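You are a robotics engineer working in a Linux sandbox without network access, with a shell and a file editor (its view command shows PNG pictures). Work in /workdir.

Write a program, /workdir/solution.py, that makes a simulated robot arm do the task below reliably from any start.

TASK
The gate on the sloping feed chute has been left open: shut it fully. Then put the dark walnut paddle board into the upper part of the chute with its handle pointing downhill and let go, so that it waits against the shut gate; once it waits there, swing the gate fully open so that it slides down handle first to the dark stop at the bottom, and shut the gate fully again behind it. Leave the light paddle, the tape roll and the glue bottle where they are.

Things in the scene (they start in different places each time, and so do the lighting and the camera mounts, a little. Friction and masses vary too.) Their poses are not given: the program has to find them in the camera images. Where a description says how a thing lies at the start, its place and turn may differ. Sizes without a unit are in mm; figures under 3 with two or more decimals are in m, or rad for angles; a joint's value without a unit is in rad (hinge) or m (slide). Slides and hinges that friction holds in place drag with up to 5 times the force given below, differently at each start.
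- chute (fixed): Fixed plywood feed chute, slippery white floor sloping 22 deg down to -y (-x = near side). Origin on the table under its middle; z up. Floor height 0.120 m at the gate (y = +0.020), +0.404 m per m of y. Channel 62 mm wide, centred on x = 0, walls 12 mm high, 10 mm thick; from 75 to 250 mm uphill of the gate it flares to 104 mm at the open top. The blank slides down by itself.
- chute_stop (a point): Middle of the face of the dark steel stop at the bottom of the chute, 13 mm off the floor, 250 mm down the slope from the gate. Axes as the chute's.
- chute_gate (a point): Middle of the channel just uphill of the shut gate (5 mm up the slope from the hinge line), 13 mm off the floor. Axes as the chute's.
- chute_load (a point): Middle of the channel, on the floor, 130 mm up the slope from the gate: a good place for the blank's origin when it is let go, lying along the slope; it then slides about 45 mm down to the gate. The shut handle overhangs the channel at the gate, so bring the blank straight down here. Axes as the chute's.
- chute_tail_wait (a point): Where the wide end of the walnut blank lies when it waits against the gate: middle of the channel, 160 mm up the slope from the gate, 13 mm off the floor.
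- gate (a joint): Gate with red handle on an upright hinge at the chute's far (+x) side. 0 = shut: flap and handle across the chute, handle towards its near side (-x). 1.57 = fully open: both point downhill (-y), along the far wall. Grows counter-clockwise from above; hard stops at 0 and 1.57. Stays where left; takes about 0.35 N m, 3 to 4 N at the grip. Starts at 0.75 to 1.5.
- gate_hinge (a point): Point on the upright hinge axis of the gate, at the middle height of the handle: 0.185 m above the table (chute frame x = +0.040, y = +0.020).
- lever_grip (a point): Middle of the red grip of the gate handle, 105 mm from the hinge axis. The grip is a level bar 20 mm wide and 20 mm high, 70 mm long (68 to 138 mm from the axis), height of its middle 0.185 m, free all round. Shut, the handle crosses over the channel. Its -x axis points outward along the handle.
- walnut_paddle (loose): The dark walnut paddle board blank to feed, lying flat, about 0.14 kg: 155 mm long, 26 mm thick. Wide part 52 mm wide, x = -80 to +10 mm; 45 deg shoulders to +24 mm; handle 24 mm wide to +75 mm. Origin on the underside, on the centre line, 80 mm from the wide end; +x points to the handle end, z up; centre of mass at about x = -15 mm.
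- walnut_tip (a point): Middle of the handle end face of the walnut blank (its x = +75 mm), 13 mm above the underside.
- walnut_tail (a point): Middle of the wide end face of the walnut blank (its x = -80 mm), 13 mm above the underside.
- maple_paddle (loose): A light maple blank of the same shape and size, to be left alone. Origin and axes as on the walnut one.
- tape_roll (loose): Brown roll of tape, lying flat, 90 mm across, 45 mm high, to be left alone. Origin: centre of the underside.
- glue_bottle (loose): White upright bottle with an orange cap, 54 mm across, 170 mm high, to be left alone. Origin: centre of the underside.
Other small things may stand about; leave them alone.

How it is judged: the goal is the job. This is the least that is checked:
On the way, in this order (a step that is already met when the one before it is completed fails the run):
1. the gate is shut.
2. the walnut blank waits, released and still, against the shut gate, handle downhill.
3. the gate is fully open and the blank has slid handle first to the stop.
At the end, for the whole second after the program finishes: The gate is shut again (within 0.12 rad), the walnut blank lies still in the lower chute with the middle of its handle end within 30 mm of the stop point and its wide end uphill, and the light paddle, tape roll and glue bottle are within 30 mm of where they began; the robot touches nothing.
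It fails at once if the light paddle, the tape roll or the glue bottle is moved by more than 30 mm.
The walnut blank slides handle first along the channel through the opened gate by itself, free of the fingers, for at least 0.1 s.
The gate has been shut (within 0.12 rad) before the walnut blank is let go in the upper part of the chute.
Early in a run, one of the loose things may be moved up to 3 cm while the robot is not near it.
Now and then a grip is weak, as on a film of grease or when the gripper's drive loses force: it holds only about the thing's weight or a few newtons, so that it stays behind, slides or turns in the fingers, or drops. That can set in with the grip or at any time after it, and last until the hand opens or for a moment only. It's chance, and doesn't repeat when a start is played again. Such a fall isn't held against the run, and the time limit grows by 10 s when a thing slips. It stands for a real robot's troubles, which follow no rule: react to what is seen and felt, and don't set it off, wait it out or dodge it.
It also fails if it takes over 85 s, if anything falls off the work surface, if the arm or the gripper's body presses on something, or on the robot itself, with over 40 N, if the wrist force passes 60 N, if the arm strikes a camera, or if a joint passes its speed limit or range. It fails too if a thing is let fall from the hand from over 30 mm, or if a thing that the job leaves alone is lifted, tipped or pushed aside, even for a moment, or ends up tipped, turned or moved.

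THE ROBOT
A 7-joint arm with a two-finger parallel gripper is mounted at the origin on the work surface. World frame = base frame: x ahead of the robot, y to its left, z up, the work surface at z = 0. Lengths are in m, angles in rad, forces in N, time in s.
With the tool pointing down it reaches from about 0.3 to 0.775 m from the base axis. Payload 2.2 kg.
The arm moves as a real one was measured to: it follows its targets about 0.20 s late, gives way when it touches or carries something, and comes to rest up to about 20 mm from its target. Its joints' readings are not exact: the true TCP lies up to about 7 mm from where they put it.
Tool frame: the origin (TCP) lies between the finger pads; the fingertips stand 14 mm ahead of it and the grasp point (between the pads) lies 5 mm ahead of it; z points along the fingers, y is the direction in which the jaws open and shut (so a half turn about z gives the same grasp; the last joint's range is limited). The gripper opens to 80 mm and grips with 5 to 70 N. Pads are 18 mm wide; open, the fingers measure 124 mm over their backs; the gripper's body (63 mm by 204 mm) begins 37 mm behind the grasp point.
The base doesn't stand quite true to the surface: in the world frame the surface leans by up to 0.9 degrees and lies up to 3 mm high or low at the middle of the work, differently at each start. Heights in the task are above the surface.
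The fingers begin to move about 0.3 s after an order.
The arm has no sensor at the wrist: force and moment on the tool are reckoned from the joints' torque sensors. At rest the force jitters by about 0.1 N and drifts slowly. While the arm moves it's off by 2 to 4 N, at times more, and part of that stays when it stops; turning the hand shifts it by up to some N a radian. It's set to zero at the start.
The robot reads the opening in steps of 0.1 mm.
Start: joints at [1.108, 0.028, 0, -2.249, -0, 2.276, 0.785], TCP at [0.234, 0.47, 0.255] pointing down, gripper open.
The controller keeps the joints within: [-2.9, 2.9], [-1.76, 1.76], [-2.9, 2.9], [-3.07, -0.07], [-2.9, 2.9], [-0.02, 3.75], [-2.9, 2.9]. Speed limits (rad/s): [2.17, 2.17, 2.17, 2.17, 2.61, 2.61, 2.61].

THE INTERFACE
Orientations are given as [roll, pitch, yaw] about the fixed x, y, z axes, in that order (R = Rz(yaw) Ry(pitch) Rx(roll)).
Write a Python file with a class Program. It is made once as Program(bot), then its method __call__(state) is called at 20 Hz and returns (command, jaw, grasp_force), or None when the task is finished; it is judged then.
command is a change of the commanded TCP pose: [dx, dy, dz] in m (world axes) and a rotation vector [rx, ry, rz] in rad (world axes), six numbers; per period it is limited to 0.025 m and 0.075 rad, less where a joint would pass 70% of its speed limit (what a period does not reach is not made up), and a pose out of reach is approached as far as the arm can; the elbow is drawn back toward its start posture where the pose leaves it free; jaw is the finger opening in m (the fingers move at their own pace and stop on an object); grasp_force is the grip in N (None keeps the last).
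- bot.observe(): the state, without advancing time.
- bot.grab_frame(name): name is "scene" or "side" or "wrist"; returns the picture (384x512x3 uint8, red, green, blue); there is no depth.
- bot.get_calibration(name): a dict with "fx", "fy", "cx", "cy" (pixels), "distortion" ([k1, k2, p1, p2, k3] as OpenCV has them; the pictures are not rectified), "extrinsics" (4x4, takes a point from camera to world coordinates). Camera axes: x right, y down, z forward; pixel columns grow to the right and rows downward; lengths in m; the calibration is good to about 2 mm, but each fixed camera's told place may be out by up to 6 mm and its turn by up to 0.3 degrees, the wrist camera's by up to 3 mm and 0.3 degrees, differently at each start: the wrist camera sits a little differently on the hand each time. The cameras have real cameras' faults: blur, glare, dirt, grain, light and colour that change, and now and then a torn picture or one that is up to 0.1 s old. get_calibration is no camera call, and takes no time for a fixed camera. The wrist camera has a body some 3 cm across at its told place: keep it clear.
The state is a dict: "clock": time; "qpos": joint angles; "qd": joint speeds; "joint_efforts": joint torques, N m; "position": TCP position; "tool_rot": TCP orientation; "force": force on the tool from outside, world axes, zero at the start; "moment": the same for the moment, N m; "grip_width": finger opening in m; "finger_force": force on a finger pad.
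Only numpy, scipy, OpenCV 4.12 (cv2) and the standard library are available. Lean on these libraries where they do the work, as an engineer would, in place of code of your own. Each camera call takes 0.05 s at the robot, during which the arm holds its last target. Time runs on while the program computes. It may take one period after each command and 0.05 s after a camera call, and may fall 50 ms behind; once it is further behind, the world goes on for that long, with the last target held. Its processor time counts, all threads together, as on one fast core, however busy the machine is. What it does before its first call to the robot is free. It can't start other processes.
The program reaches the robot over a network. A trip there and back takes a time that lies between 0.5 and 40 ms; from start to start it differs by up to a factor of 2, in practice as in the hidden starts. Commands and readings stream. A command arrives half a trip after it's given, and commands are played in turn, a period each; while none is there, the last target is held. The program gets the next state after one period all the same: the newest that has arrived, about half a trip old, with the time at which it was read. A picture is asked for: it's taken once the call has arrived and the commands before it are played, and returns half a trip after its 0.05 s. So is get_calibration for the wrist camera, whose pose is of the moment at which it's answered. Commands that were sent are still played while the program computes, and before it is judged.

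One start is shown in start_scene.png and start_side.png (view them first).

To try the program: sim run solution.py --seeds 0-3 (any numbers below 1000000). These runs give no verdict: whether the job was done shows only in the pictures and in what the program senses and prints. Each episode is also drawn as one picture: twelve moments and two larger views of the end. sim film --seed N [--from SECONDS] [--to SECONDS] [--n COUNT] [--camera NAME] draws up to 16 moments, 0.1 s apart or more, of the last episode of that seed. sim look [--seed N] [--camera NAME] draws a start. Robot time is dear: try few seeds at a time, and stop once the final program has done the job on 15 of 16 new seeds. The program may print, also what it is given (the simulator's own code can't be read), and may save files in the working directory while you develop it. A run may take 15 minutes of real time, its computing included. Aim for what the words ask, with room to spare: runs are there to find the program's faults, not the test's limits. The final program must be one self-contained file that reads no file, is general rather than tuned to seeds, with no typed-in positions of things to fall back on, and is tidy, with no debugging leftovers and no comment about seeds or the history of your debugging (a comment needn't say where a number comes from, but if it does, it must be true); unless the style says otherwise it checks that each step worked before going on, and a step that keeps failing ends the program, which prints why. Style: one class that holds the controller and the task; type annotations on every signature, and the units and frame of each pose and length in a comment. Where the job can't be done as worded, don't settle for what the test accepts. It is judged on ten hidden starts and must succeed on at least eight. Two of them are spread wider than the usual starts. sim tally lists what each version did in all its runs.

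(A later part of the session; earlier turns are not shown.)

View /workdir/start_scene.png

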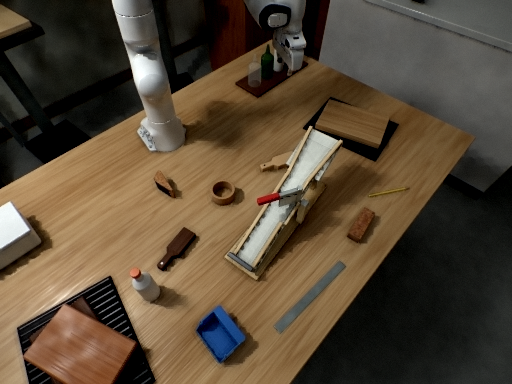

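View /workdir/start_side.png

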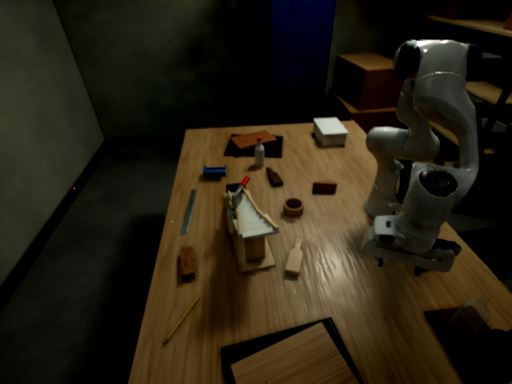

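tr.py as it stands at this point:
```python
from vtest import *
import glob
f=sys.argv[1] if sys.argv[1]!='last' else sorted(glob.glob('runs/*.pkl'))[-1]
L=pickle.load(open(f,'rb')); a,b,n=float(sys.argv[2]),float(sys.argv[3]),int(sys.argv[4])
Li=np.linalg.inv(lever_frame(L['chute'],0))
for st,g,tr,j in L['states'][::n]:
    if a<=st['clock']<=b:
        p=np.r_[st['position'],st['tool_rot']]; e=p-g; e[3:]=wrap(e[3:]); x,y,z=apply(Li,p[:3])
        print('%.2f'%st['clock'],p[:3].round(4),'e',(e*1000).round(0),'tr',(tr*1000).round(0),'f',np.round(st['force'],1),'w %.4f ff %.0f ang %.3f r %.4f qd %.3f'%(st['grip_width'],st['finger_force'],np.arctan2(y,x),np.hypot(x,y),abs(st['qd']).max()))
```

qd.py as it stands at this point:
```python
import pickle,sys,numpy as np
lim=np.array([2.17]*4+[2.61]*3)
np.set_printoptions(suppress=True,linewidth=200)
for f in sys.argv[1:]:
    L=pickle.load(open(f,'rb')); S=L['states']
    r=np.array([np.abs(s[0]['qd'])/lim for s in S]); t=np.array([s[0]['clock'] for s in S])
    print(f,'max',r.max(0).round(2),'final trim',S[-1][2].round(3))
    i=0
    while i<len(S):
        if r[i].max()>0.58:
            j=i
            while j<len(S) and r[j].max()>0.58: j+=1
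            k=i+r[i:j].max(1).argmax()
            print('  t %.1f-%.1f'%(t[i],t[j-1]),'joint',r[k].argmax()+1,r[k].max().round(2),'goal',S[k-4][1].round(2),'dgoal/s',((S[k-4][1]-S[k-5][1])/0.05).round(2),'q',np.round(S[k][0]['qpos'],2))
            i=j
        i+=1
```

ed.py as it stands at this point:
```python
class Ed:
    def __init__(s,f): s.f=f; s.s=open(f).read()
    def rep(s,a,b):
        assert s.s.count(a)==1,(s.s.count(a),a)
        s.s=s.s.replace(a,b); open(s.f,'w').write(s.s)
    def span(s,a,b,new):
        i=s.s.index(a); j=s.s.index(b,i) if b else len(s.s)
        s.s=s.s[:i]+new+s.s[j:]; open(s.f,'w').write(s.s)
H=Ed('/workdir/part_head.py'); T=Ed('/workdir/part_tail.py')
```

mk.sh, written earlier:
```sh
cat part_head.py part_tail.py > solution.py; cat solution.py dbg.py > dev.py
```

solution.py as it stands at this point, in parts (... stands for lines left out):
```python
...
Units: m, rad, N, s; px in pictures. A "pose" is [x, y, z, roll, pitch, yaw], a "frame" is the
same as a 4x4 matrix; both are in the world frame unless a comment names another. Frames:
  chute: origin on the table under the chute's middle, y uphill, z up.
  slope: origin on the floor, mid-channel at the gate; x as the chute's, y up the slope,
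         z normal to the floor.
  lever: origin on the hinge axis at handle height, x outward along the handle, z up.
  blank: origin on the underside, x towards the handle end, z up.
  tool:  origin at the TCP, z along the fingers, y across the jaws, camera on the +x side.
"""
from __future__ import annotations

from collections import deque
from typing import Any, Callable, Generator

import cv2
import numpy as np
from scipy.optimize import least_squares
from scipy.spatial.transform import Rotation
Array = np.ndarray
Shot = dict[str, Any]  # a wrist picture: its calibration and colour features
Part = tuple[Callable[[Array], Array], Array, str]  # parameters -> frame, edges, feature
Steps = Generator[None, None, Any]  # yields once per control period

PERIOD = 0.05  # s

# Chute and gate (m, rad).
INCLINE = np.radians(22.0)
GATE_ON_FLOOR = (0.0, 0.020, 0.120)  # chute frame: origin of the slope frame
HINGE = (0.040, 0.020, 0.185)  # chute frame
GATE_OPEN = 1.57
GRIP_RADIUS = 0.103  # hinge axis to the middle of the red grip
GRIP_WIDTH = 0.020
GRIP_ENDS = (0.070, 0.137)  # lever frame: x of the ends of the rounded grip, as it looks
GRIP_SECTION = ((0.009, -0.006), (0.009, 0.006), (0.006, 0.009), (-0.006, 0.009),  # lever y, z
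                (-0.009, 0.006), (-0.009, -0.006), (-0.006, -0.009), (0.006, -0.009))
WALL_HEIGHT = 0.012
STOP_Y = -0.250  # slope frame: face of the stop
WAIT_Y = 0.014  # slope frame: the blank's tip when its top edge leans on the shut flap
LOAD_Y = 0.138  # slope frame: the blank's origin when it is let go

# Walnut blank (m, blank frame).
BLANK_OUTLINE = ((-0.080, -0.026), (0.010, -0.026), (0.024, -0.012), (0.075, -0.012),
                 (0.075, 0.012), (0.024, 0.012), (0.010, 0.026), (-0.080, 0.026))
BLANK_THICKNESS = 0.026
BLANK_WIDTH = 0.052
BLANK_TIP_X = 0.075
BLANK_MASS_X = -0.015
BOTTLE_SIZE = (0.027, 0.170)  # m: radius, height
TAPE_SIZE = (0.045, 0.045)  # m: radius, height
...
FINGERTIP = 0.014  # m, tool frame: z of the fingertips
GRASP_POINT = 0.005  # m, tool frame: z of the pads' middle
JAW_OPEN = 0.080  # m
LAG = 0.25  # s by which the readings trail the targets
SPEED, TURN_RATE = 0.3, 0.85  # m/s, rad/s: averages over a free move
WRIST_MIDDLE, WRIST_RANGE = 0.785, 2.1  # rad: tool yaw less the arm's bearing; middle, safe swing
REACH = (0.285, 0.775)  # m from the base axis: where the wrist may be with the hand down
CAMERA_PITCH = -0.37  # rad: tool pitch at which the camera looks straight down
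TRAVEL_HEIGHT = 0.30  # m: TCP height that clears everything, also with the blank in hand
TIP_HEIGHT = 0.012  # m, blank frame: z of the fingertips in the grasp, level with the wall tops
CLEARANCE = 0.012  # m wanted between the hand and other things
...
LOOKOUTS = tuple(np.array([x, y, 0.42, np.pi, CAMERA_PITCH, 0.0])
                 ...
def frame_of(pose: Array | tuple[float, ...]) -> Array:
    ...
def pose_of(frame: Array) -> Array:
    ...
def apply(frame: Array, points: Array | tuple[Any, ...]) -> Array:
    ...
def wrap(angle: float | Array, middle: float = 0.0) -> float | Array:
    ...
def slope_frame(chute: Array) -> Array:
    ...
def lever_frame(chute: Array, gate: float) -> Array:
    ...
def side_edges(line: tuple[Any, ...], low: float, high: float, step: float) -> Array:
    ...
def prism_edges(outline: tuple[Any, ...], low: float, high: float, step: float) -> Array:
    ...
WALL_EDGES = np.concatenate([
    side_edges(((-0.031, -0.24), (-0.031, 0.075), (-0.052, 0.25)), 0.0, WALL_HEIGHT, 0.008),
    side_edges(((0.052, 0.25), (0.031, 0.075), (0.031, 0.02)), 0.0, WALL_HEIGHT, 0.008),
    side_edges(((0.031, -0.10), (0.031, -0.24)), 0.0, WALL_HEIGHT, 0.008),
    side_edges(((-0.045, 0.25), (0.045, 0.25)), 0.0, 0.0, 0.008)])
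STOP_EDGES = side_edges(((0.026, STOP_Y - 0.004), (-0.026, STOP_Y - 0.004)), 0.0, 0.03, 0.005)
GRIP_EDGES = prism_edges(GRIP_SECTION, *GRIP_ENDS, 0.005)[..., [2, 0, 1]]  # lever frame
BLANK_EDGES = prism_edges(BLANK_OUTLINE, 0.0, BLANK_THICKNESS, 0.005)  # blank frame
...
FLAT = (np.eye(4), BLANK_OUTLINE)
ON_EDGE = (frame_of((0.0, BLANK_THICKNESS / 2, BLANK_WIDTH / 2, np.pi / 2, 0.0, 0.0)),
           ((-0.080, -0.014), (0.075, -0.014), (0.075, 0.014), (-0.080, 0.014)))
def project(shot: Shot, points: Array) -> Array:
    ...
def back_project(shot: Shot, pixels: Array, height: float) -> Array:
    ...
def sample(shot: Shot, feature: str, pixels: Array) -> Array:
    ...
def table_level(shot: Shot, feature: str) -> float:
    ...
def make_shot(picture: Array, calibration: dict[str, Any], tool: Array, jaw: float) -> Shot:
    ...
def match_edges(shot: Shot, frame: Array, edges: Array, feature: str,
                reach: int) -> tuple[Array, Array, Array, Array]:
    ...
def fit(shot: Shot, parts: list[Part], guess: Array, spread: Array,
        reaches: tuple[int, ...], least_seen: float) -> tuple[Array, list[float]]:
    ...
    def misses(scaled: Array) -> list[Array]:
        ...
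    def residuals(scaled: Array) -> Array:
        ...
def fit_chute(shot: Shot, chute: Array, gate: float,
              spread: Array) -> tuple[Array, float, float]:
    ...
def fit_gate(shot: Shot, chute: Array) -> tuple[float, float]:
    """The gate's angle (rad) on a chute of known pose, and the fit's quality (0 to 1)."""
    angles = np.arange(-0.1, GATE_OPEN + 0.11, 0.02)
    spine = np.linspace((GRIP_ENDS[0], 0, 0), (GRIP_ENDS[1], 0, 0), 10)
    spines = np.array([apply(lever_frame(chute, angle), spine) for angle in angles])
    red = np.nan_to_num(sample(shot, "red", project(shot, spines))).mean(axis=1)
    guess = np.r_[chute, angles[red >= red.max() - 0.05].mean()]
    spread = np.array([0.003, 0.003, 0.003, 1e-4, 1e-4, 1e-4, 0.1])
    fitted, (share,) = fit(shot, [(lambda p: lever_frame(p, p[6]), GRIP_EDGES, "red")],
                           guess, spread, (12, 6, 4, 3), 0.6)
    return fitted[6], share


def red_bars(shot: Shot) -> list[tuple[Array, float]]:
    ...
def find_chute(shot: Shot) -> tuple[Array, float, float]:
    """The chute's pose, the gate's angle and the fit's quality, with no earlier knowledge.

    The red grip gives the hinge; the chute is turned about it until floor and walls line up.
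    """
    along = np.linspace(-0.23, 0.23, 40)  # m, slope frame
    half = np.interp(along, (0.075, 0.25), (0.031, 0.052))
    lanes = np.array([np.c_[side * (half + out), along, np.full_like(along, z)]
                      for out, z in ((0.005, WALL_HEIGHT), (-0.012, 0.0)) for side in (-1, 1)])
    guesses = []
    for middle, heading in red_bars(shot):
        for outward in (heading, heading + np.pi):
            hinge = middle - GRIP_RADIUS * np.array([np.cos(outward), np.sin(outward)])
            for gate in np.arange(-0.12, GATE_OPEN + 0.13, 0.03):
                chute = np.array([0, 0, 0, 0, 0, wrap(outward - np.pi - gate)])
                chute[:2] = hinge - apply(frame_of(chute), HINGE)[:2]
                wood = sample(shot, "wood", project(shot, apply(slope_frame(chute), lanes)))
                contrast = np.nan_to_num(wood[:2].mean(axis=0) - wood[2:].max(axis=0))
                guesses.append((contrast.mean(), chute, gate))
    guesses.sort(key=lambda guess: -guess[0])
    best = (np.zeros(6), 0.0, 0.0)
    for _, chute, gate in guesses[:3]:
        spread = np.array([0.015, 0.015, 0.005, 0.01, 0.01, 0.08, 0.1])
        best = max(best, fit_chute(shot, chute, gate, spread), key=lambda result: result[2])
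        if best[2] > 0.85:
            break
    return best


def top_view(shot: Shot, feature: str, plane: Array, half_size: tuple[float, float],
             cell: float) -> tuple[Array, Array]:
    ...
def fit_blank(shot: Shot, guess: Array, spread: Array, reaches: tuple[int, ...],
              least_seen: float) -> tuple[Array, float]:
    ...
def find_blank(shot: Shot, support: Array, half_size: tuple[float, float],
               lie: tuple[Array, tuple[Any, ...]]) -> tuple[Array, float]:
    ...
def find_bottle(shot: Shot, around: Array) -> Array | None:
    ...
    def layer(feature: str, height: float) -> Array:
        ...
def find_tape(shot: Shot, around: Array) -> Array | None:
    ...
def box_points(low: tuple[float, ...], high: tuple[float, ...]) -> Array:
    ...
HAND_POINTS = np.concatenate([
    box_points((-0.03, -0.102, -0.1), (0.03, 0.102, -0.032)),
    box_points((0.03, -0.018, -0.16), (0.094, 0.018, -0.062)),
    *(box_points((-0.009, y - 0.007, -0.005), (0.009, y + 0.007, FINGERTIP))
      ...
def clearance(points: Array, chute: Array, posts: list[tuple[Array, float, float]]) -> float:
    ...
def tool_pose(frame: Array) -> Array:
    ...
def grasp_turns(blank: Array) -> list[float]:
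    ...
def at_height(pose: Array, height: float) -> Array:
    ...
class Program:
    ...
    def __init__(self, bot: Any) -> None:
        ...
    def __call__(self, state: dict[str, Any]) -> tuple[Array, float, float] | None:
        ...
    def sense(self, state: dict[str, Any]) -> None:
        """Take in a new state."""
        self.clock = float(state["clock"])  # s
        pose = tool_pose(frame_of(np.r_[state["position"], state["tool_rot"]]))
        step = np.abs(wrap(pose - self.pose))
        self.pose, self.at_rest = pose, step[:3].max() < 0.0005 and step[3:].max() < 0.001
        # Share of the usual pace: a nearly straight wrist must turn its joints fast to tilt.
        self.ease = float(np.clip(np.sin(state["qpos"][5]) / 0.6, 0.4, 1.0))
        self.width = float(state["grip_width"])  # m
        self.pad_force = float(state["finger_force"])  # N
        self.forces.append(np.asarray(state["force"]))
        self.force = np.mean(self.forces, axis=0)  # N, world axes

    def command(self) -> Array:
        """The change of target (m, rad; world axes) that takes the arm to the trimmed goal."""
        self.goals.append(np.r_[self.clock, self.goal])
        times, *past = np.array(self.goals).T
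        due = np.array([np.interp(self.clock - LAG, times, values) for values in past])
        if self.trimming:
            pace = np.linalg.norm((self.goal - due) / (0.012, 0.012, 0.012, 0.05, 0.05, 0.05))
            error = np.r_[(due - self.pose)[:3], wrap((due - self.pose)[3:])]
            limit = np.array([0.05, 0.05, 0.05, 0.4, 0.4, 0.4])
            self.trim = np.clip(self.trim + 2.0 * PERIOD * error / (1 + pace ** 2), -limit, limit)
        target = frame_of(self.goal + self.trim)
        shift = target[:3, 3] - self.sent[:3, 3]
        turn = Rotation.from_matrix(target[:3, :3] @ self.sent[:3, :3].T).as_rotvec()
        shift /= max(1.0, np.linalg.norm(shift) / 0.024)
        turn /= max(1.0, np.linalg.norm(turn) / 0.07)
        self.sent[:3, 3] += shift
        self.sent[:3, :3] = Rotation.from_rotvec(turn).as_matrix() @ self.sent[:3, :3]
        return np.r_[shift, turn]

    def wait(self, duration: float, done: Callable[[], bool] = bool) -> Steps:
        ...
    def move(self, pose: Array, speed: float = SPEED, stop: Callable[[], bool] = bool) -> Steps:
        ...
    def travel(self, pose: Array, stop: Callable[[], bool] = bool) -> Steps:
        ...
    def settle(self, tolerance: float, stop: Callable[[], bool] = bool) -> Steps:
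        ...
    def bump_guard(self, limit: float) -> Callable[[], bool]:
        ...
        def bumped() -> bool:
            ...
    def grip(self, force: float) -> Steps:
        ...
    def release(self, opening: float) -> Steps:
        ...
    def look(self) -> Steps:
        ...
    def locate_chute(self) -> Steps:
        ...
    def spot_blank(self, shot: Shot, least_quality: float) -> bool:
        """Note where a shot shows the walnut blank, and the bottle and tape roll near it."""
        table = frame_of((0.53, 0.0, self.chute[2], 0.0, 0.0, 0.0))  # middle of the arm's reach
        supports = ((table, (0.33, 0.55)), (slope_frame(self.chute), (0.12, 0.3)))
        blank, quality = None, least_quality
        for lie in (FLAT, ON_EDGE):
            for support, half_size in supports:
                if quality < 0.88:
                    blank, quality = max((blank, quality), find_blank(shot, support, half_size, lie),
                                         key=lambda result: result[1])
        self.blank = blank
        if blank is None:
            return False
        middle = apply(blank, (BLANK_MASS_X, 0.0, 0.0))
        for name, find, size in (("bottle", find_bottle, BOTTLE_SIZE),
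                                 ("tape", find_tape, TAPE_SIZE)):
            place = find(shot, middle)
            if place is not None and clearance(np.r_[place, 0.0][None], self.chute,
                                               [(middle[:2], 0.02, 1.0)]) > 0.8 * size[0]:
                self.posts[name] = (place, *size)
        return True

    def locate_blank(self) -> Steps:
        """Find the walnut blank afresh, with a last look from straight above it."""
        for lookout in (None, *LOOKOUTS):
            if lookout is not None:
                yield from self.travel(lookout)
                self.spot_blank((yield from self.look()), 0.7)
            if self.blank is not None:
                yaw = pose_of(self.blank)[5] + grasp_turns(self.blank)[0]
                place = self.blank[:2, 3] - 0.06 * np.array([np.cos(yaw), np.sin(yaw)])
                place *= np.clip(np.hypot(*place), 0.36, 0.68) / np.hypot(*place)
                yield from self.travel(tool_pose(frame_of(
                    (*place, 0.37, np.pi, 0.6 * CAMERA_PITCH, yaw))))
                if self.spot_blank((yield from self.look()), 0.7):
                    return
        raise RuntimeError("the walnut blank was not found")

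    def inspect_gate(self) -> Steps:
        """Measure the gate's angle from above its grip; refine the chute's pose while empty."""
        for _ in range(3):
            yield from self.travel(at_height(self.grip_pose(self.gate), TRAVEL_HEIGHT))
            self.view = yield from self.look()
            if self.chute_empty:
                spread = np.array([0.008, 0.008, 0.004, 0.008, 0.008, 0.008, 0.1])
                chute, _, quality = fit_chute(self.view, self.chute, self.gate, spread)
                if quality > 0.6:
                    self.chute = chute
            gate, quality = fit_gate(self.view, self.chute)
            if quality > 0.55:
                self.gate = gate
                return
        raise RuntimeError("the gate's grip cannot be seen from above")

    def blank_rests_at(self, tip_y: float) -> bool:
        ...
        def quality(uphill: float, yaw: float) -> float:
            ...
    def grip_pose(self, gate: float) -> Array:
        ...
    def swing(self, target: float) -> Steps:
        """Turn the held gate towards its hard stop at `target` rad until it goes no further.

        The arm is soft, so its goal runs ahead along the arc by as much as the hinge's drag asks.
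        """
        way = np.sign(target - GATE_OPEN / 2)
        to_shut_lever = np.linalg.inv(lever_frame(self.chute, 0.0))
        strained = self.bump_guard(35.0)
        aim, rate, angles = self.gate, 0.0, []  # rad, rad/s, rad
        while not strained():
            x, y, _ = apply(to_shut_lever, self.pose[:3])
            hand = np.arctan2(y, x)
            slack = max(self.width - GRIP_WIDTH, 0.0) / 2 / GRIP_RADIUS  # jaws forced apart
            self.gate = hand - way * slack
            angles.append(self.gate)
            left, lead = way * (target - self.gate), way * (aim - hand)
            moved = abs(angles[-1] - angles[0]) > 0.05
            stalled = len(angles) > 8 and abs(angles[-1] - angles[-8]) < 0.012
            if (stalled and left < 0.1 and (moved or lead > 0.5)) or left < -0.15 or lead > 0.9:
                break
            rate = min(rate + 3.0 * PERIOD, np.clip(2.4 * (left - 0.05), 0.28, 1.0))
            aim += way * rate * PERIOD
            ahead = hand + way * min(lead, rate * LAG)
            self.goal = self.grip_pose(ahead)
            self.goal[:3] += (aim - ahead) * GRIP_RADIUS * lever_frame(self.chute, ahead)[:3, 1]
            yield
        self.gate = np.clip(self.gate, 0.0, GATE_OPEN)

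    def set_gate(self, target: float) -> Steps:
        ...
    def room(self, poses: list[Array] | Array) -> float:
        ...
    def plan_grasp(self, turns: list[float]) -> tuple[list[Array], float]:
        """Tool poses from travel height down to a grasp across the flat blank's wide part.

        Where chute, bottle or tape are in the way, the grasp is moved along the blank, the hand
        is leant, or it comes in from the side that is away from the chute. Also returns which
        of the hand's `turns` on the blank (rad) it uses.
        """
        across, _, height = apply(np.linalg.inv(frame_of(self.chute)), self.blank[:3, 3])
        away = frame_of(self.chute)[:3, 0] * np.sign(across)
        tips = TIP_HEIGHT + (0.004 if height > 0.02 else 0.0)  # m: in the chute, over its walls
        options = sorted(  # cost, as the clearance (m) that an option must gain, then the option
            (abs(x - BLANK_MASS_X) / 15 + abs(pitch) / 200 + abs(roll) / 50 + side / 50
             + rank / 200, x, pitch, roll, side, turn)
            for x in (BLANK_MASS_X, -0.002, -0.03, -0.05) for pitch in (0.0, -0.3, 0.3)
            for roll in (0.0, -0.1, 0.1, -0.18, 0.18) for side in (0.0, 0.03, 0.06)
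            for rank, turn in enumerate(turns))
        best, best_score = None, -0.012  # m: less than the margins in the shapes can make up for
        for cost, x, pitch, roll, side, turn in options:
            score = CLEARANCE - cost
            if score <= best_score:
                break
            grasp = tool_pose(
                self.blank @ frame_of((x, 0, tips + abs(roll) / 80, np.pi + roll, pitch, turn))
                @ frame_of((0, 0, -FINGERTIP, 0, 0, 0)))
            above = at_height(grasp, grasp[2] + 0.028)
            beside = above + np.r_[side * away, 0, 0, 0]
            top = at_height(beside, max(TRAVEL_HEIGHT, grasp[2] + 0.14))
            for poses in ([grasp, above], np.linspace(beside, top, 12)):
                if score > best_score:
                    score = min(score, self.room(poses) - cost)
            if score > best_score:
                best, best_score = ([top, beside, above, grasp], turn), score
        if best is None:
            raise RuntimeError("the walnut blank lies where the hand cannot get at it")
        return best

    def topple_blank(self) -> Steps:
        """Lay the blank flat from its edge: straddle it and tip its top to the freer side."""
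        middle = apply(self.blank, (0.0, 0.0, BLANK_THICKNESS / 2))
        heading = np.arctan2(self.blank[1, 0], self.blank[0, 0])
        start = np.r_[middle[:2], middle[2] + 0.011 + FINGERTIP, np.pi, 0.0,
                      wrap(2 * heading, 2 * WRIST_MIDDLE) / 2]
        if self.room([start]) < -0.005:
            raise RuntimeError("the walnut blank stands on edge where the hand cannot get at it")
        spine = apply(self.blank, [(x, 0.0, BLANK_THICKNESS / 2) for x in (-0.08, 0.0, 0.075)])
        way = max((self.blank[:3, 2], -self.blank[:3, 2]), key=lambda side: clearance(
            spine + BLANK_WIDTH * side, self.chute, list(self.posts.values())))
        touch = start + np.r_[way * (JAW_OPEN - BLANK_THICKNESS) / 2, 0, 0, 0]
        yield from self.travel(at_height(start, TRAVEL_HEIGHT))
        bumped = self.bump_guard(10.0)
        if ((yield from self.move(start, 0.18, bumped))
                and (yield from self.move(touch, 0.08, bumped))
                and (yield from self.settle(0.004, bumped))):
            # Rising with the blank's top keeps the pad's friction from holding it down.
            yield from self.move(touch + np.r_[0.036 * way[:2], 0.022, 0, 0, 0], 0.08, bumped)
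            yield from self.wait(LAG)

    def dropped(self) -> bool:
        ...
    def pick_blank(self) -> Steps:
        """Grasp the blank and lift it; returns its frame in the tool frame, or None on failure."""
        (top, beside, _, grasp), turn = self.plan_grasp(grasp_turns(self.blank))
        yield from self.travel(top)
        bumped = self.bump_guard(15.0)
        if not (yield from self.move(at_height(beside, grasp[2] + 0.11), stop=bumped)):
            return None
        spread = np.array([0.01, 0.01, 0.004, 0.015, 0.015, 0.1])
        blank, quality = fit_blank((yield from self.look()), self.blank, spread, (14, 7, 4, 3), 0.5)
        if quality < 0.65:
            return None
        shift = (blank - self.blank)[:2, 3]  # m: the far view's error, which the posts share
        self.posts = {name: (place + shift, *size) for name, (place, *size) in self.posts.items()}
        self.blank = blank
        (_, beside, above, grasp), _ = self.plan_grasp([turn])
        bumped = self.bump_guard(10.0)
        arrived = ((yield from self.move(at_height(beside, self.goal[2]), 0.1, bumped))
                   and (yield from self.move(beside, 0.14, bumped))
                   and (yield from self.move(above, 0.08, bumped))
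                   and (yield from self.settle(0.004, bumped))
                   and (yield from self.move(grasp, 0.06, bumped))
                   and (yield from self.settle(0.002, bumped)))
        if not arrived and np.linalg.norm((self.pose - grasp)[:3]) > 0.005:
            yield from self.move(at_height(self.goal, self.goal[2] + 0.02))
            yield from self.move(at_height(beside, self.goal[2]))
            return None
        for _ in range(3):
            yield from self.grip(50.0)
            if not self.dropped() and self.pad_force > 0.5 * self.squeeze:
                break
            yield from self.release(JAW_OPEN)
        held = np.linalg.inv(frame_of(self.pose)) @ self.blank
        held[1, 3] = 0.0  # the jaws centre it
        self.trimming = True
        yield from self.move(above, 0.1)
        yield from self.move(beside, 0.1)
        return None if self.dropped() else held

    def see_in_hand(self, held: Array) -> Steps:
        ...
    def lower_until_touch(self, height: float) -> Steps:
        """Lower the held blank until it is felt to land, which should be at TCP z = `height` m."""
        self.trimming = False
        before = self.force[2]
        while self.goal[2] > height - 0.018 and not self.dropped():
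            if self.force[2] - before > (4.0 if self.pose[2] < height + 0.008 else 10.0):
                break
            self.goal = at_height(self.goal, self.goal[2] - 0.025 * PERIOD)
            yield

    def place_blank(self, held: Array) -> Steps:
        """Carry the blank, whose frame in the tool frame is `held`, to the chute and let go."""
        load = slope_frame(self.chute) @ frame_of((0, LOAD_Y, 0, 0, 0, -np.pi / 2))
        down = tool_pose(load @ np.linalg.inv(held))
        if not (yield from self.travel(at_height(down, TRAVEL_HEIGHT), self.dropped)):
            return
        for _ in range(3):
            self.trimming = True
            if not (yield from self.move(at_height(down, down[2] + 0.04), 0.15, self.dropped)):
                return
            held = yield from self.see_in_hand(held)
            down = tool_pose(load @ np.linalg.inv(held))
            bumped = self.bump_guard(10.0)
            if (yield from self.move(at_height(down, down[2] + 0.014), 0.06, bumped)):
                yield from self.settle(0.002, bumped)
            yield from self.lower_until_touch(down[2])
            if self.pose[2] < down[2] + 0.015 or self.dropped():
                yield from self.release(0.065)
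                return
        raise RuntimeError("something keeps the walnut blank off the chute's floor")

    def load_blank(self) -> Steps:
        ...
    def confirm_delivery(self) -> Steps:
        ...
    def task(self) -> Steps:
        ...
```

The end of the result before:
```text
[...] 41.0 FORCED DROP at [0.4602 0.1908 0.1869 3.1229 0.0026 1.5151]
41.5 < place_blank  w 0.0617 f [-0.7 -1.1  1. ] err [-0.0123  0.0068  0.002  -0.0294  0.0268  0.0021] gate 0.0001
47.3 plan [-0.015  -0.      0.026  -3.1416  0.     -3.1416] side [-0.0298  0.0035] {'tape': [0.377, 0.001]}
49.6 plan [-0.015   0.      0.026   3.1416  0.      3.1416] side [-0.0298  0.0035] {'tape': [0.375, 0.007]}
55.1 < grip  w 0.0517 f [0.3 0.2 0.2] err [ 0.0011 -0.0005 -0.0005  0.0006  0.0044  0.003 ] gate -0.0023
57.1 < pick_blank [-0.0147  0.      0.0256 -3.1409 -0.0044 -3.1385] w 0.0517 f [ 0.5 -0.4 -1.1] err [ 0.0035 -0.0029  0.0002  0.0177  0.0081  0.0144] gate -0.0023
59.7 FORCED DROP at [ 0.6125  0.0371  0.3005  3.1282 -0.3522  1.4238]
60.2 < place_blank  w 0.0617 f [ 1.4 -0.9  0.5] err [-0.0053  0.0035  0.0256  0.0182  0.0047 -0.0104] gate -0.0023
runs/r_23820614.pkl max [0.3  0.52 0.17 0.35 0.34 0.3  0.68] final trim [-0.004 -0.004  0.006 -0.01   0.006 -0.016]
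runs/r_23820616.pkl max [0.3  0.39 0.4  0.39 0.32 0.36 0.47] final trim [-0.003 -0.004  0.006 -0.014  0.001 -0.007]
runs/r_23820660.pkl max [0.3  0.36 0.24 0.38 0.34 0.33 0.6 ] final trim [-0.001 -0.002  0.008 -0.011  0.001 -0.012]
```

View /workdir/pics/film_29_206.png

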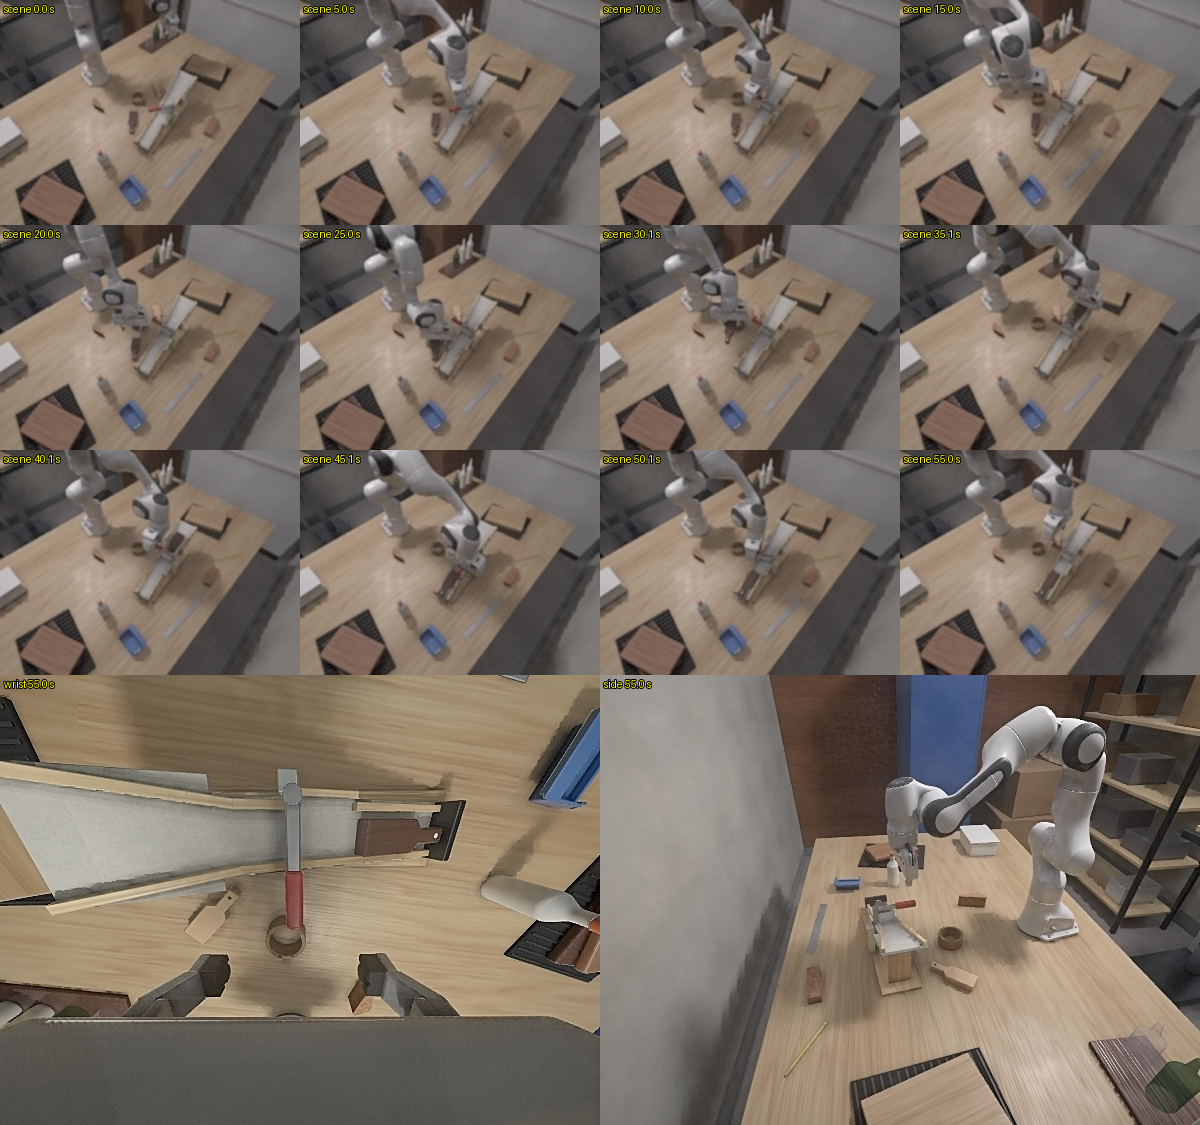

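```bash
cd /workdir && python3 tr.py runs/r_23820616.pkl 21.5 24.2 2 | cut -c1-175; echo; python3 tr.py runs/r_23820660.pkl 23.6 26.8 2 | cut -c1-175; python3 qd.py runs/r_23820614.pkl
```

```text
21.52 [0.3438 0.2989 0.0308] e [-0. -1.  4.  9.  5.  9.] tr [ 4.  3. -4. -3.  5.  9.] f [-0.7  2.5  0.3] w 0.0800 ff 0 ang -0.825 r 0.2817 qd 0.111
21.62 [0.3441 0.2991 0.0279] e [-0. -1.  1.  9.  4.  8.] tr [ 4.  3. -4. -5.  4.  7.] f [-2.7  3.6 -0.3] w 0.0800 ff 0 ang -0.826 r 0.2816 qd 0.071
21.73 [0.3445 0.2996 0.0264] e [ 0. -0. -1.  8.  3.  7.] tr [ 4.  3. -4. -7.  3.  6.] f [-0.2  2.9  0.6] w 0.0800 ff 0 ang -0.828 r 0.2815 qd 0.068
21.82 [0.3448 0.3001 0.026 ] e [ 0.  0. -1.  6.  3.  5.] tr [ 4.  3. -4. -7.  3.  6.] f [-0.2  2.3  0.8] w 0.0800 ff 0 ang -0.830 r 0.2814 qd 0.068
21.93 [0.345  0.3005 0.0261] e [ 1.  0. -1.  4.  2.  3.] tr [ 4.  3. -4. -7.  3.  6.] f [-0.3  1.9  0.1] w 0.0800 ff 0 ang -0.832 r 0.2814 qd 0.064
22.02 [0.3451 0.3008 0.0263] e [ 1.  1. -1.  3.  2.  0.] tr [ 4.  3. -4. -7.  3.  6.] f [-0.5  1.7 -0.8] w 0.0800 ff 0 ang -0.833 r 0.2815 qd 0.059
22.12 [0.3452 0.301  0.0264] e [ 1.  1. -0.  1.  3. -2.] tr [ 4.  3. -4. -7.  3.  6.] f [-1.   1.9 -1.2] w 0.0783 ff 0 ang -0.834 r 0.2815 qd 0.057
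22.23 [0.3452 0.3013 0.0265] e [ 1.  1. -0.  0.  3. -4.] tr [ 4.  3. -4. -7.  3.  6.] f [-0.9  1.3 -1.3] w 0.0699 ff 0 ang -0.835 r 0.2816 qd 0.055
22.32 [0.3452 0.3014 0.0265] e [ 1.  1. -0. -0.  3. -5.] tr [ 4.  3. -4. -7.  3.  6.] f [-0.7  1.6 -0.4] w 0.0601 ff 0 ang -0.835 r 0.2817 qd 0.053
22.43 [0.3451 0.3015 0.0265] e [ 1.  1. -0.  0.  4. -6.] tr [ 4.  3. -4. -7.  3.  6.] f [-0.8  1.3 -1.8] w 0.0518 ff 50 ang -0.836 r 0.2818 qd 0.052
22.52 [0.3452 0.3015 0.0265] e [ 1.  2. -0.  0.  4. -6.] tr [ 4.  3. -4. -7.  3.  6.] f [-1.3  1.  -0.5] w 0.0518 ff 50 ang -0.836 r 0.2817 qd 0.047
22.62 [0.3453 0.3016 0.0265] e [ 1.  2. -1.  0.  4. -6.] tr [ 4.  3. -4. -7.  3.  6.] f [-0.5  1.9 -2.2] w 0.0518 ff 28 ang -0.836 r 0.2817 qd 0.046
22.73 [0.3454 0.3018 0.0264] e [ 1.  2. -4. -0.  3. -7.] tr [ 4.  2. -4. -7.  2.  8.] f [-1.   1.4 -0.7] w 0.0520 ff 5 ang -0.837 r 0.2816 qd 0.045
22.82 [0.3455 0.3018 0.0265] e [ 1.  2. -9.  0.  4. -6.] tr [ 3.  2. -4. -7.  2.  8.] f [-1.   1.7 -0.8] w 0.0520 ff 5 ang -0.837 r 0.2816 qd 0.043
22.93 [0.3455 0.3018 0.0266] e [  1.   2. -14.   1.   3.  -5.] tr [ 3.  2. -4. -7.  1.  9.] f [-1.3  1.6 -1.2] w 0.0520 ff 5 ang -0.837 r 0.2815 qd 0.061
23.02 [0.3457 0.3019 0.0268] e [  1.   2. -20.   3.   2.  -4.] tr [ 3.  2. -3. -7.  1.  9.] f [-1.6  1.5 -1.3] w 0.0520 ff 5 ang -0.838 r 0.2814 qd 0.077
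23.12 [0.3465 0.3027 0.0286] e [  2.   3. -23.   1.  -1.  -3.] tr [ 3.  2. -3. -7.  1. 10.] f [-2.6 -0.2  2.3] w 0.0520 ff 5 ang -0.842 r 0.2810 qd 0.089
23.23 [0.3484 0.3046 0.0326] e [  4.   5. -22.  -4.  -5.  -3.] tr [ 3.  1. -1. -7.  2. 10.] f [-1.7  2.4 -1.8] w 0.0520 ff 5 ang -0.851 r 0.2803 qd 0.107
23.32 [0.3502 0.3061 0.0379] e [  6.   6. -17.  -9.  -8.  -2.] tr [ 2.  0.  0. -6.  3. 10.] f [-1.1  2.9 -0.4] w 0.0520 ff 5 ang -0.859 r 0.2794 qd 0.135
23.43 [0.351  0.3066 0.0429] e [ 10.   8. -12. -12.  -8.  -2.] tr [ 1. -1.  2. -4.  4. 11.] f [-2.3  2.9 -1.1] w 0.0517 ff 5 ang -0.862 r 0.2789 qd 0.132
23.52 [0.3504 0.3062 0.0469] e [ 14.   9.  -8. -13.  -8.  -1.] tr [-0. -2.  4. -2.  5. 11.] f [-1.4  2.5  0.5] w 0.0405 ff 0 ang -0.859 r 0.2792 qd 0.121
23.62 [0.348  0.3048 0.0495] e [ 18.  10.  -5. -12.  -6.   0.] tr [-1. -2.  4. -0.  6. 11.] f [-1.8  4.   1.3] w 0.0205 ff 0 ang -0.851 r 0.2807 qd 0.122
23.73 [0.3435 0.3027 0.0509] e [19. 10. -4. -8. -6.  4.] tr [-1. -3.  5.  0.  7. 11.] f [-1.1  2.7 -0.7] w 0.0037 ff 0 ang -0.837 r 0.2837 qd 0.165
23.82 [0.3374 0.2999 0.0516] e [18.  9. -3. -2. -5.  9.] tr [-1. -3.  5.  1.  7. 10.] f [-0.   3.5  0.2] w 0.0004 ff 0 ang -0.819 r 0.2878 qd 0.182
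23.93 [0.331  0.297  0.0521] e [14.  7. -3.  4. -5. 16.] tr [-2. -3.  5.  0.  7.  9.] f [-1.4  0.8 -0.1] w 0.0004 ff 0 ang -0.800 r 0.2924 qd 0.181
24.02 [0.3249 0.2944 0.0527] e [ 9.  5. -3. 10. -4. 19.] tr [-2. -4.  5. -1.  8.  6.] f [-1.   2.3  0.3] w 0.0004 ff 0 ang -0.783 r 0.2967 qd 0.155
24.12 [0.3202 0.2924 0.0534] e [ 4.  3. -9. 12. -4. 18.] tr [-3. -4.  6. -3.  9.  3.] f [-3.2  1.2  0.3] w 0.0004 ff 0 ang -0.771 r 0.3002 qd 0.112

23.62 [0.5057 0.1666 0.0219] e [-1. -1. -0. 12.  4.  0.] tr [ 7.  1. -3. -9. -9.  5.] f [ 0.6 -0.5 -0.2] w 0.0800 ff 0 ang -0.938 r 0.3020 qd 0.052
23.72 [0.5063 0.1669 0.0214] e [ 0. -1. -1.  9.  3.  0.] tr [ 7.  1. -3. -9. -9.  5.] f [ 0.1 -2.3 -0.2] w 0.0800 ff 0 ang -0.940 r 0.3019 qd 0.040
23.82 [0.5067 0.167  0.0214] e [ 0. -0. -1.  7.  2. -0.] tr [ 7.  1. -3. -9. -9.  5.] f [-0.6 -1.9 -1.1] w 0.0800 ff 0 ang -0.942 r 0.3018 qd 0.019
23.92 [0.5069 0.1671 0.0215] e [ 1. -0. -0.  6.  1. -0.] tr [ 7.  1. -3. -9. -9.  5.] f [-0.7 -2.7 -1.5] w 0.0800 ff 0 ang -0.943 r 0.3018 qd 0.006
24.02 [0.507  0.1671 0.0216] e [ 1. -0. -0.  5.  1. -0.] tr [ 7.  1. -3. -9. -9.  5.] f [-0.5 -2.6 -1.8] w 0.0783 ff 0 ang -0.943 r 0.3018 qd 0.004
24.12 [0.507  0.1671 0.0216] e [ 1. -0. -0.  5.  1. -0.] tr [ 7.  1. -3. -9. -9.  5.] f [-0.3 -2.5 -2. ] w 0.0699 ff 0 ang -0.943 r 0.3018 qd 0.005
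24.22 [0.507  0.1671 0.0216] e [ 1. -0. -0.  5.  1. -0.] tr [ 7.  1. -3. -9. -9.  5.] f [-0.4 -2.5 -2.1] w 0.0601 ff 0 ang -0.943 r 0.3018 qd 0.006
24.32 [0.5071 0.1671 0.0216] e [ 1. -0. -0.  5.  0. -0.] tr [ 7.  1. -3. -9. -9.  5.] f [ 1.1 -2.5 -2.4] w 0.0518 ff 50 ang -0.943 r 0.3017 qd 0.009
24.42 [0.5071 0.1671 0.0216] e [ 1. -0. -0.  5.  0. -0.] tr [ 7.  1. -3. -9. -9.  5.] f [ 1.  -2.2 -1.5] w 0.0518 ff 50 ang -0.943 r 0.3017 qd 0.005
24.52 [0.5071 0.1671 0.0216] e [ 1. -0. -1.  5.  0. -0.] tr [  7.   1.  -3. -10.  -9.   5.] f [ 0.9 -2.2 -1.5] w 0.0518 ff 50 ang -0.943 r 0.3017 qd 0.004
24.62 [0.5071 0.1671 0.0216] e [ 1. -0. -3.  5. -0. -0.] tr [  7.   1.  -3. -11.  -9.   5.] f [ 0.9 -2.2 -1.2] w 0.0518 ff 50 ang -0.943 r 0.3017 qd 0.004
24.72 [0.5071 0.1671 0.0216] e [ 1. -0. -7.  5. -0. -0.] tr [  7.   1.  -3. -12.  -9.   5.] f [ 0.4 -2.3 -1.1] w 0.0518 ff 50 ang -0.943 r 0.3017 qd 0.002
24.82 [0.5072 0.1672 0.0217] e [  1.  -0. -11.   5.  -0.  -0.] tr [  6.   1.  -3. -12.  -9.   5.] f [ 0.2 -2.3 -2.6] w 0.0518 ff 37 ang -0.944 r 0.3017 qd 0.009
24.92 [0.5076 0.1673 0.0219] e [  1.  -0. -16.   4.  -1.  -0.] tr [  6.   1.  -2. -13.  -9.   5.] f [-0.1 -2.  -2.3] w 0.0520 ff 9 ang -0.945 r 0.3016 qd 0.010
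25.02 [0.5085 0.1675 0.0227] e [  2.   0. -20.   2.  -1.  -1.] tr [  6.   1.  -2. -13.  -9.   5.] f [ 0.6 -0.8 -1.4] w 0.0520 ff 9 ang -0.948 r 0.3014 qd 0.026
25.12 [0.5099 0.168  0.0252] e [  4.   1. -21.  -2.  -3.  -1.] tr [  6.   1.  -1. -13.  -9.   5.] f [-1.1 -1.6 -1.2] w 0.0520 ff 9 ang -0.953 r 0.3011 qd 0.068
25.22 [0.5122 0.1687 0.0296] e [  6.   1. -20. -10.  -6.  -1.] tr [  5.   1.   1. -12.  -8.   5.] f [ 0.3 -1.2 -3. ] w 0.0520 ff 9 ang -0.961 r 0.3005 qd 0.093
25.32 [0.5142 0.1693 0.0346] e [  8.   2. -15. -15.  -8.  -1.] tr [  4.   0.   2. -10.  -7.   5.] f [-2.  -2.1 -0.7] w 0.0518 ff 9 ang -0.968 r 0.3000 qd 0.106
25.42 [0.5154 0.1695 0.0394] e [ 10.   2. -11. -16.  -8.  -1.] tr [ 2. -0.  4. -7. -6.  5.] f [ 2.6  0.9 -1.5] w 0.0496 ff 1 ang -0.972 r 0.2996 qd 0.100
25.52 [0.5159 0.1696 0.0435] e [ 13.   2.  -6. -16.  -8.  -1.] tr [ 0. -1.  5. -4. -4.  6.] f [ 1.7 -2.3 -0.9] w 0.0296 ff 0 ang -0.973 r 0.2994 qd 0.096
25.62 [0.5145 0.1691 0.0463] e [ 16.   1.  -4. -14.  -7.  -1.] tr [-1. -1.  6. -1. -3.  6.] f [ 2.  -0.4 -1.5] w 0.0097 ff 0 ang -0.968 r 0.2996 qd 0.091
25.72 [0.5115 0.1682 0.0478] e [ 19.  -1.  -2. -11.  -5.  -1.] tr [-2. -1.  6.  0. -2.  6.] f [ 0.9 -0.2 -1.9] w 0.0012 ff 0 ang -0.958 r 0.3002 qd 0.125
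25.82 [0.5067 0.1675 0.0482] e [20. -2. -2. -7. -3.  1.] tr [-2. -1.  6.  1. -2.  6.] f [-0.3 -1.7 -0.7] w 0.0004 ff 0 ang -0.943 r 0.3018 qd 0.152
25.92 [0.5006 0.1674 0.0483] e [21. -3. -1. -1. -1.  4.] tr [-3. -1.  6.  1. -2.  6.] f [ 0.9  0.9 -1.5] w 0.0004 ff 0 ang -0.925 r 0.3048 qd 0.171
26.02 [0.4935 0.168  0.0483] e [21. -3. -1.  6.  1.  8.] tr [-3. -1.  7.  1. -2.  5.] f [ 0.4 -2.1 -0.7] w 0.0004 ff 0 ang -0.906 r 0.3089 qd 0.186
26.12 [0.486  0.1688 0.0485] e [20. -3. -1. 13.  4. 13.] tr [-3. -1.  7. -0. -2.  4.] f [ 0.2 -1.5 -0.8] w 0.0004 ff 0 ang -0.887 r 0.3136 qd 0.198
26.22 [0.4786 0.1697 0.0489] e [19. -3. -1. 18.  5. 18.] tr [-3. -1.  7. -1. -3.  3.] f [ 1.6 -2.3 -0.8] w 0.0004 ff 0 ang -0.869 r 0.3183 qd 0.214
26.32 [0.4715 0.1705 0.0492] e [17. -3. -0. 18.  5. 21.] tr [-4. -0.  7. -3. -3.  2.] f [ 0.2 -1.2 -0.7] w 0.0004 ff 0 ang -0.852 r 0.3230 qd 0.218
26.42 [0.4647 0.1712 0.0494] e [14. -3. -0. 18.  4. 21.] tr [-4. -0.  7. -4. -3. -0.] f [-0.2 -3.1 -2.3] w 0.0004 ff 0 ang -0.836 r 0.3274 qd 0.207
26.52 [0.4585 0.172  0.0495] e [11. -2.  0. 17.  4. 21.] tr [-4. -0.  7. -6. -4. -3.] f [ 2.1 -1.4 -0.7] w 0.0004 ff 0 ang -0.822 r 0.3317 qd 0.182
26.62 [0.4533 0.1726 0.0497] e [ 7. -2.  0. 16.  4. 19.] tr [-4. -0.  7. -9. -4. -6.] f [ 0.8 -1.6 -1.7] w 0.0004 ff 0 ang -0.811 r 0.3352 qd 0.151
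26.72 [0.4494 0.1731 0.05  ] e [ 3. -1.  0. 14.  3. 17.] tr [ -4.   0.   7. -11.  -5.  -9.] f [ 1.8 -1.3  0. ] w 0.0004 ff 0 ang -0.803 r 0.3380 qd 0.111
runs/r_23820614.pkl max [0.3  0.52 0.17 0.35 0.34 0.3  0.68] final trim [-0.004 -0.004  0.006 -0.01   0.006 -0.016]
  t 53.1-53.3 joint 7 0.68 goal [ 0.57  0.15  0.3   3.14 -0.24  1.13] dgoal/s [ 0.29 -0.21  0.   -0.01 -0.54  0.67] q [ 0.38  0.02 -0.13 -2.15  0.2   2.29 -0.15]
```

```bash
cd /workdir && python3 - <<'E'
from ed import *
H.rep('''  tool:  origin at the TCP, z along the fingers, y across the jaws, camera on the +x side.
''','''  tool:  origin at the TCP, z along the fingers, y across the jaws, camera on the +x side.
A "spread" is the uncertainty of a guess: a pose (m, rad), then the gate's angle if it is fitted.
''')
H.rep("# Chute and gate (m, rad).\nINCLINE = np.radians(22.0)","# Chute and gate (m, rad).\nINCLINE = np.radians(22.0)")
H.rep("GRIP_RADIUS = 0.103  # hinge axis to the middle of the red grip","GRIP_RADIUS = 0.103  # lever frame: x of the middle of the red grip")
H.rep("WALL_HEIGHT = 0.012\n","WALL_HEIGHT = 0.012  # slope frame: z of the wall tops\n")
H.rep("    spine = np.linspace((GRIP_ENDS[0], 0, 0), (GRIP_ENDS[1], 0, 0), 10)\n","    spine = np.linspace((GRIP_ENDS[0], 0, 0), (GRIP_ENDS[1], 0, 0), 10)  # m, lever frame\n")
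H.rep("    angles = np.arange(-0.1, GATE_OPEN + 0.11, 0.02)\n","    angles = np.arange(-0.1, GATE_OPEN + 0.11, 0.02)  # rad\n")
H.rep("    along = np.linspace(-0.23, 0.23, 40)  # m, slope frame\n","    # Slope frame (m): lanes along the two wall tops, then along the floor just inside them.\n    along = np.linspace(-0.23, 0.23, 40)\n")
T.rep('''            pace = np.linalg.norm((self.goal - due) / (0.012, 0.012, 0.012, 0.05, 0.05, 0.05))
''','''            # The trim learns little while the goal moves by more than these m and rad per lag.
            pace = np.linalg.norm((self.goal - due) / (0.012, 0.012, 0.012, 0.05, 0.05, 0.05))
''')
T.rep("limit = np.array([0.05, 0.05, 0.05, 0.4, 0.4, 0.4])","limit = np.array([0.05, 0.05, 0.05, 0.4, 0.4, 0.4])  # m, rad")
T.rep("np.linalg.norm(shift) / 0.024)","np.linalg.norm(shift) / 0.024)  # m per period")
T.rep("np.linalg.norm(turn) / 0.07)","np.linalg.norm(turn) / 0.07)  # rad per period")
T.rep("        step = np.abs(wrap(pose - self.pose))\n","        step = np.abs(wrap(pose - self.pose))  # m, rad in the last period\n")
T.rep('''        table = frame_of((0.53, 0.0, self.chute[2], 0.0, 0.0, 0.0))  # middle of the arm's reach
''','''        # Frames to search in, and half sizes (m): the table within the arm's reach; the chute.
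        table = frame_of((0.53, 0.0, self.chute[2], 0.0, 0.0, 0.0))
''')
T.rep('''                yaw = pose_of(self.blank)[5] + grasp_turns(self.blank)[0]
''','''                # World frame (m, rad): the camera over the blank, the TCP within easy reach.
                yaw = pose_of(self.blank)[5] + grasp_turns(self.blank)[0]
''')
T.rep("        middle = apply(self.blank, (0.0, 0.0, BLANK_THICKNESS / 2))\n","        middle = apply(self.blank, (0.0, 0.0, BLANK_THICKNESS / 2))  # m, world frame\n")
T.rep("        start = np.r_[middle[:2], middle[2] + 0.011 + FINGERTIP, np.pi, 0.0,\n","        start = np.r_[middle[:2], middle[2] + 0.011 + FINGERTIP, np.pi, 0.0,  # tool pose\n")
T.rep('''        options = sorted(  # cost, as the clearance (m) that an option must gain, then the option
''','''        # Each option: its cost, as the clearance (m) that it must gain; the grasp's x (m), pitch
        # and roll (rad) in the blank frame; the length (m) of the way in from the side; the turn.
        options = sorted(
''')
T.rep('''        load = slope_frame(self.chute) @ frame_of((0, LOAD_Y, 0, 0, 0, -np.pi / 2))
        down = tool_pose(load @ np.linalg.inv(held))
''','''        load = slope_frame(self.chute) @ frame_of((0, LOAD_Y, 0, 0, 0, -np.pi / 2))  # blank frame
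        down = tool_pose(load @ np.linalg.inv(held))  # tool pose that puts it there
''')
T.rep("-np.pi / 2))  # blank frame\n","-np.pi / 2))  # for the blank\n")
T.rep("        before = self.force[2]\n","        before = self.force[2]  # N\n")
T.rep("            x, y, _ = apply(to_shut_lever, self.pose[:3])\n","            x, y, _ = apply(to_shut_lever, self.pose[:3])  # m, frame of the shut lever\n")
T.rep("        for _ in range(3):\n            yield from self.grip(50.0)\n","        for _ in range(3):  # a grip that feels wrong is opened and taken again\n            yield from self.grip(50.0)\n")
E
sh mk.sh; awk 'length>100{print FILENAME": "FNR": "length}' solution.py; python3 -m pyflakes solution.py 2>&1 | head; python3 - <<'E'
import ast,re
src=open('/workdir/solution.py').read(); t=ast.parse(src)
for n in ast.walk(t):
    if isinstance(n,ast.FunctionDef):
        if n.returns is None or any(a.annotation is None and a.arg!='self' for a in n.args.args): print('unannotated',n.name)
        if len(re.findall(r'\b'+n.name+r'\b',src))<2 and not n.name.startswith('__'): print('unused',n.name)
for n in set(re.findall(r'\b[A-Z][A-Z_]{2,}\b',src)):
    if len(re.findall(r'\b'+n+r'\b',src))<2: print('once',n)
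print(len(src.splitlines()), [n.name for n in t.body if isinstance(n,ast.ClassDef)])
E
grep -n -i -E "seed|debug|open\(|print" solution.py
```

```text
solution.py: 665: 101
once CHAIN_APPROX_NONE
once RETR_EXTERNAL
once TERM_CRITERIA_COUNT
once BORDER_CONSTANT
once MORPH_TOPHAT
once HOUGH_GRADIENT_ALT
once INTER_LINEAR
980 ['Program']
149:# The ways the blank can lie: its frame in a frame on the support, and its footprint there (m).
369:    rest, footprint = lie
378:        corners = apply(frame_of((0, 0, 0, 0, 0, yaw)), np.pad(footprint, ((0, 0), (0, 1))))
524:            print(f"Giving up after {self.clock:.1f} s: {failure}")
980:        print(f"Done after {self.clock:.1f} s.")
```

```bash
cd /workdir && python3 - <<'E'
from ed import *
T.rep('''                    blank, quality = max((blank, quality), find_blank(shot, support, half_size, lie),
                                         key=lambda result: result[1])
''','''                    found = find_blank(shot, support, half_size, lie)
                    blank, quality = max((blank, quality), found, key=lambda result: result[1])
''')
E
sh mk.sh; awk 'length>100' solution.py; md5sum solution.py; sim run solution.py --seeds 300-303
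```

```text
18f8c93a808fe02cb976cfb7cd6f4b01  solution.py
seed 300: ran (50.18 s, 0.97 s of it while the program computed)
  peaks (forces smoothed over 0.04 s; joint_speed as a share of its limit): {'wrist_N': 23.39, 'joint_speed': 0.57}
  printed:
    Done after 48.6 s.
seed 301: ran (50.3 s, 0.97 s of it while the program computed)
  peaks (forces smoothed over 0.04 s; joint_speed as a share of its limit): {'wrist_N': 21.1, 'joint_speed': 0.51}
  printed:
    Done after 48.6 s.
seed 302: ran (49.52 s, 0.71 s of it while the program computed)
  peaks (forces smoothed over 0.04 s; joint_speed as a share of its limit): {'wrist_N': 21.78, 'joint_speed': 0.57}
  printed:
    Done after 47.9 s.
seed 303: ran (51.65 s, 0.98 s of it while the program computed)
  peaks (forces smoothed over 0.04 s; joint_speed as a share of its limit): {'wrist_N': 25.03, 'joint_speed': 0.65}
  printed:
    Done after 50.0 s.
seed 300 drawn, picture: /workdir/pics/film_36_300.png
seed 301 drawn, picture: /workdir/pics/film_36_301.png
seed 302 drawn, picture: /workdir/pics/film_36_302.png
seed 303 drawn, picture: /workdir/pics/film_36_303.png
4 run
```

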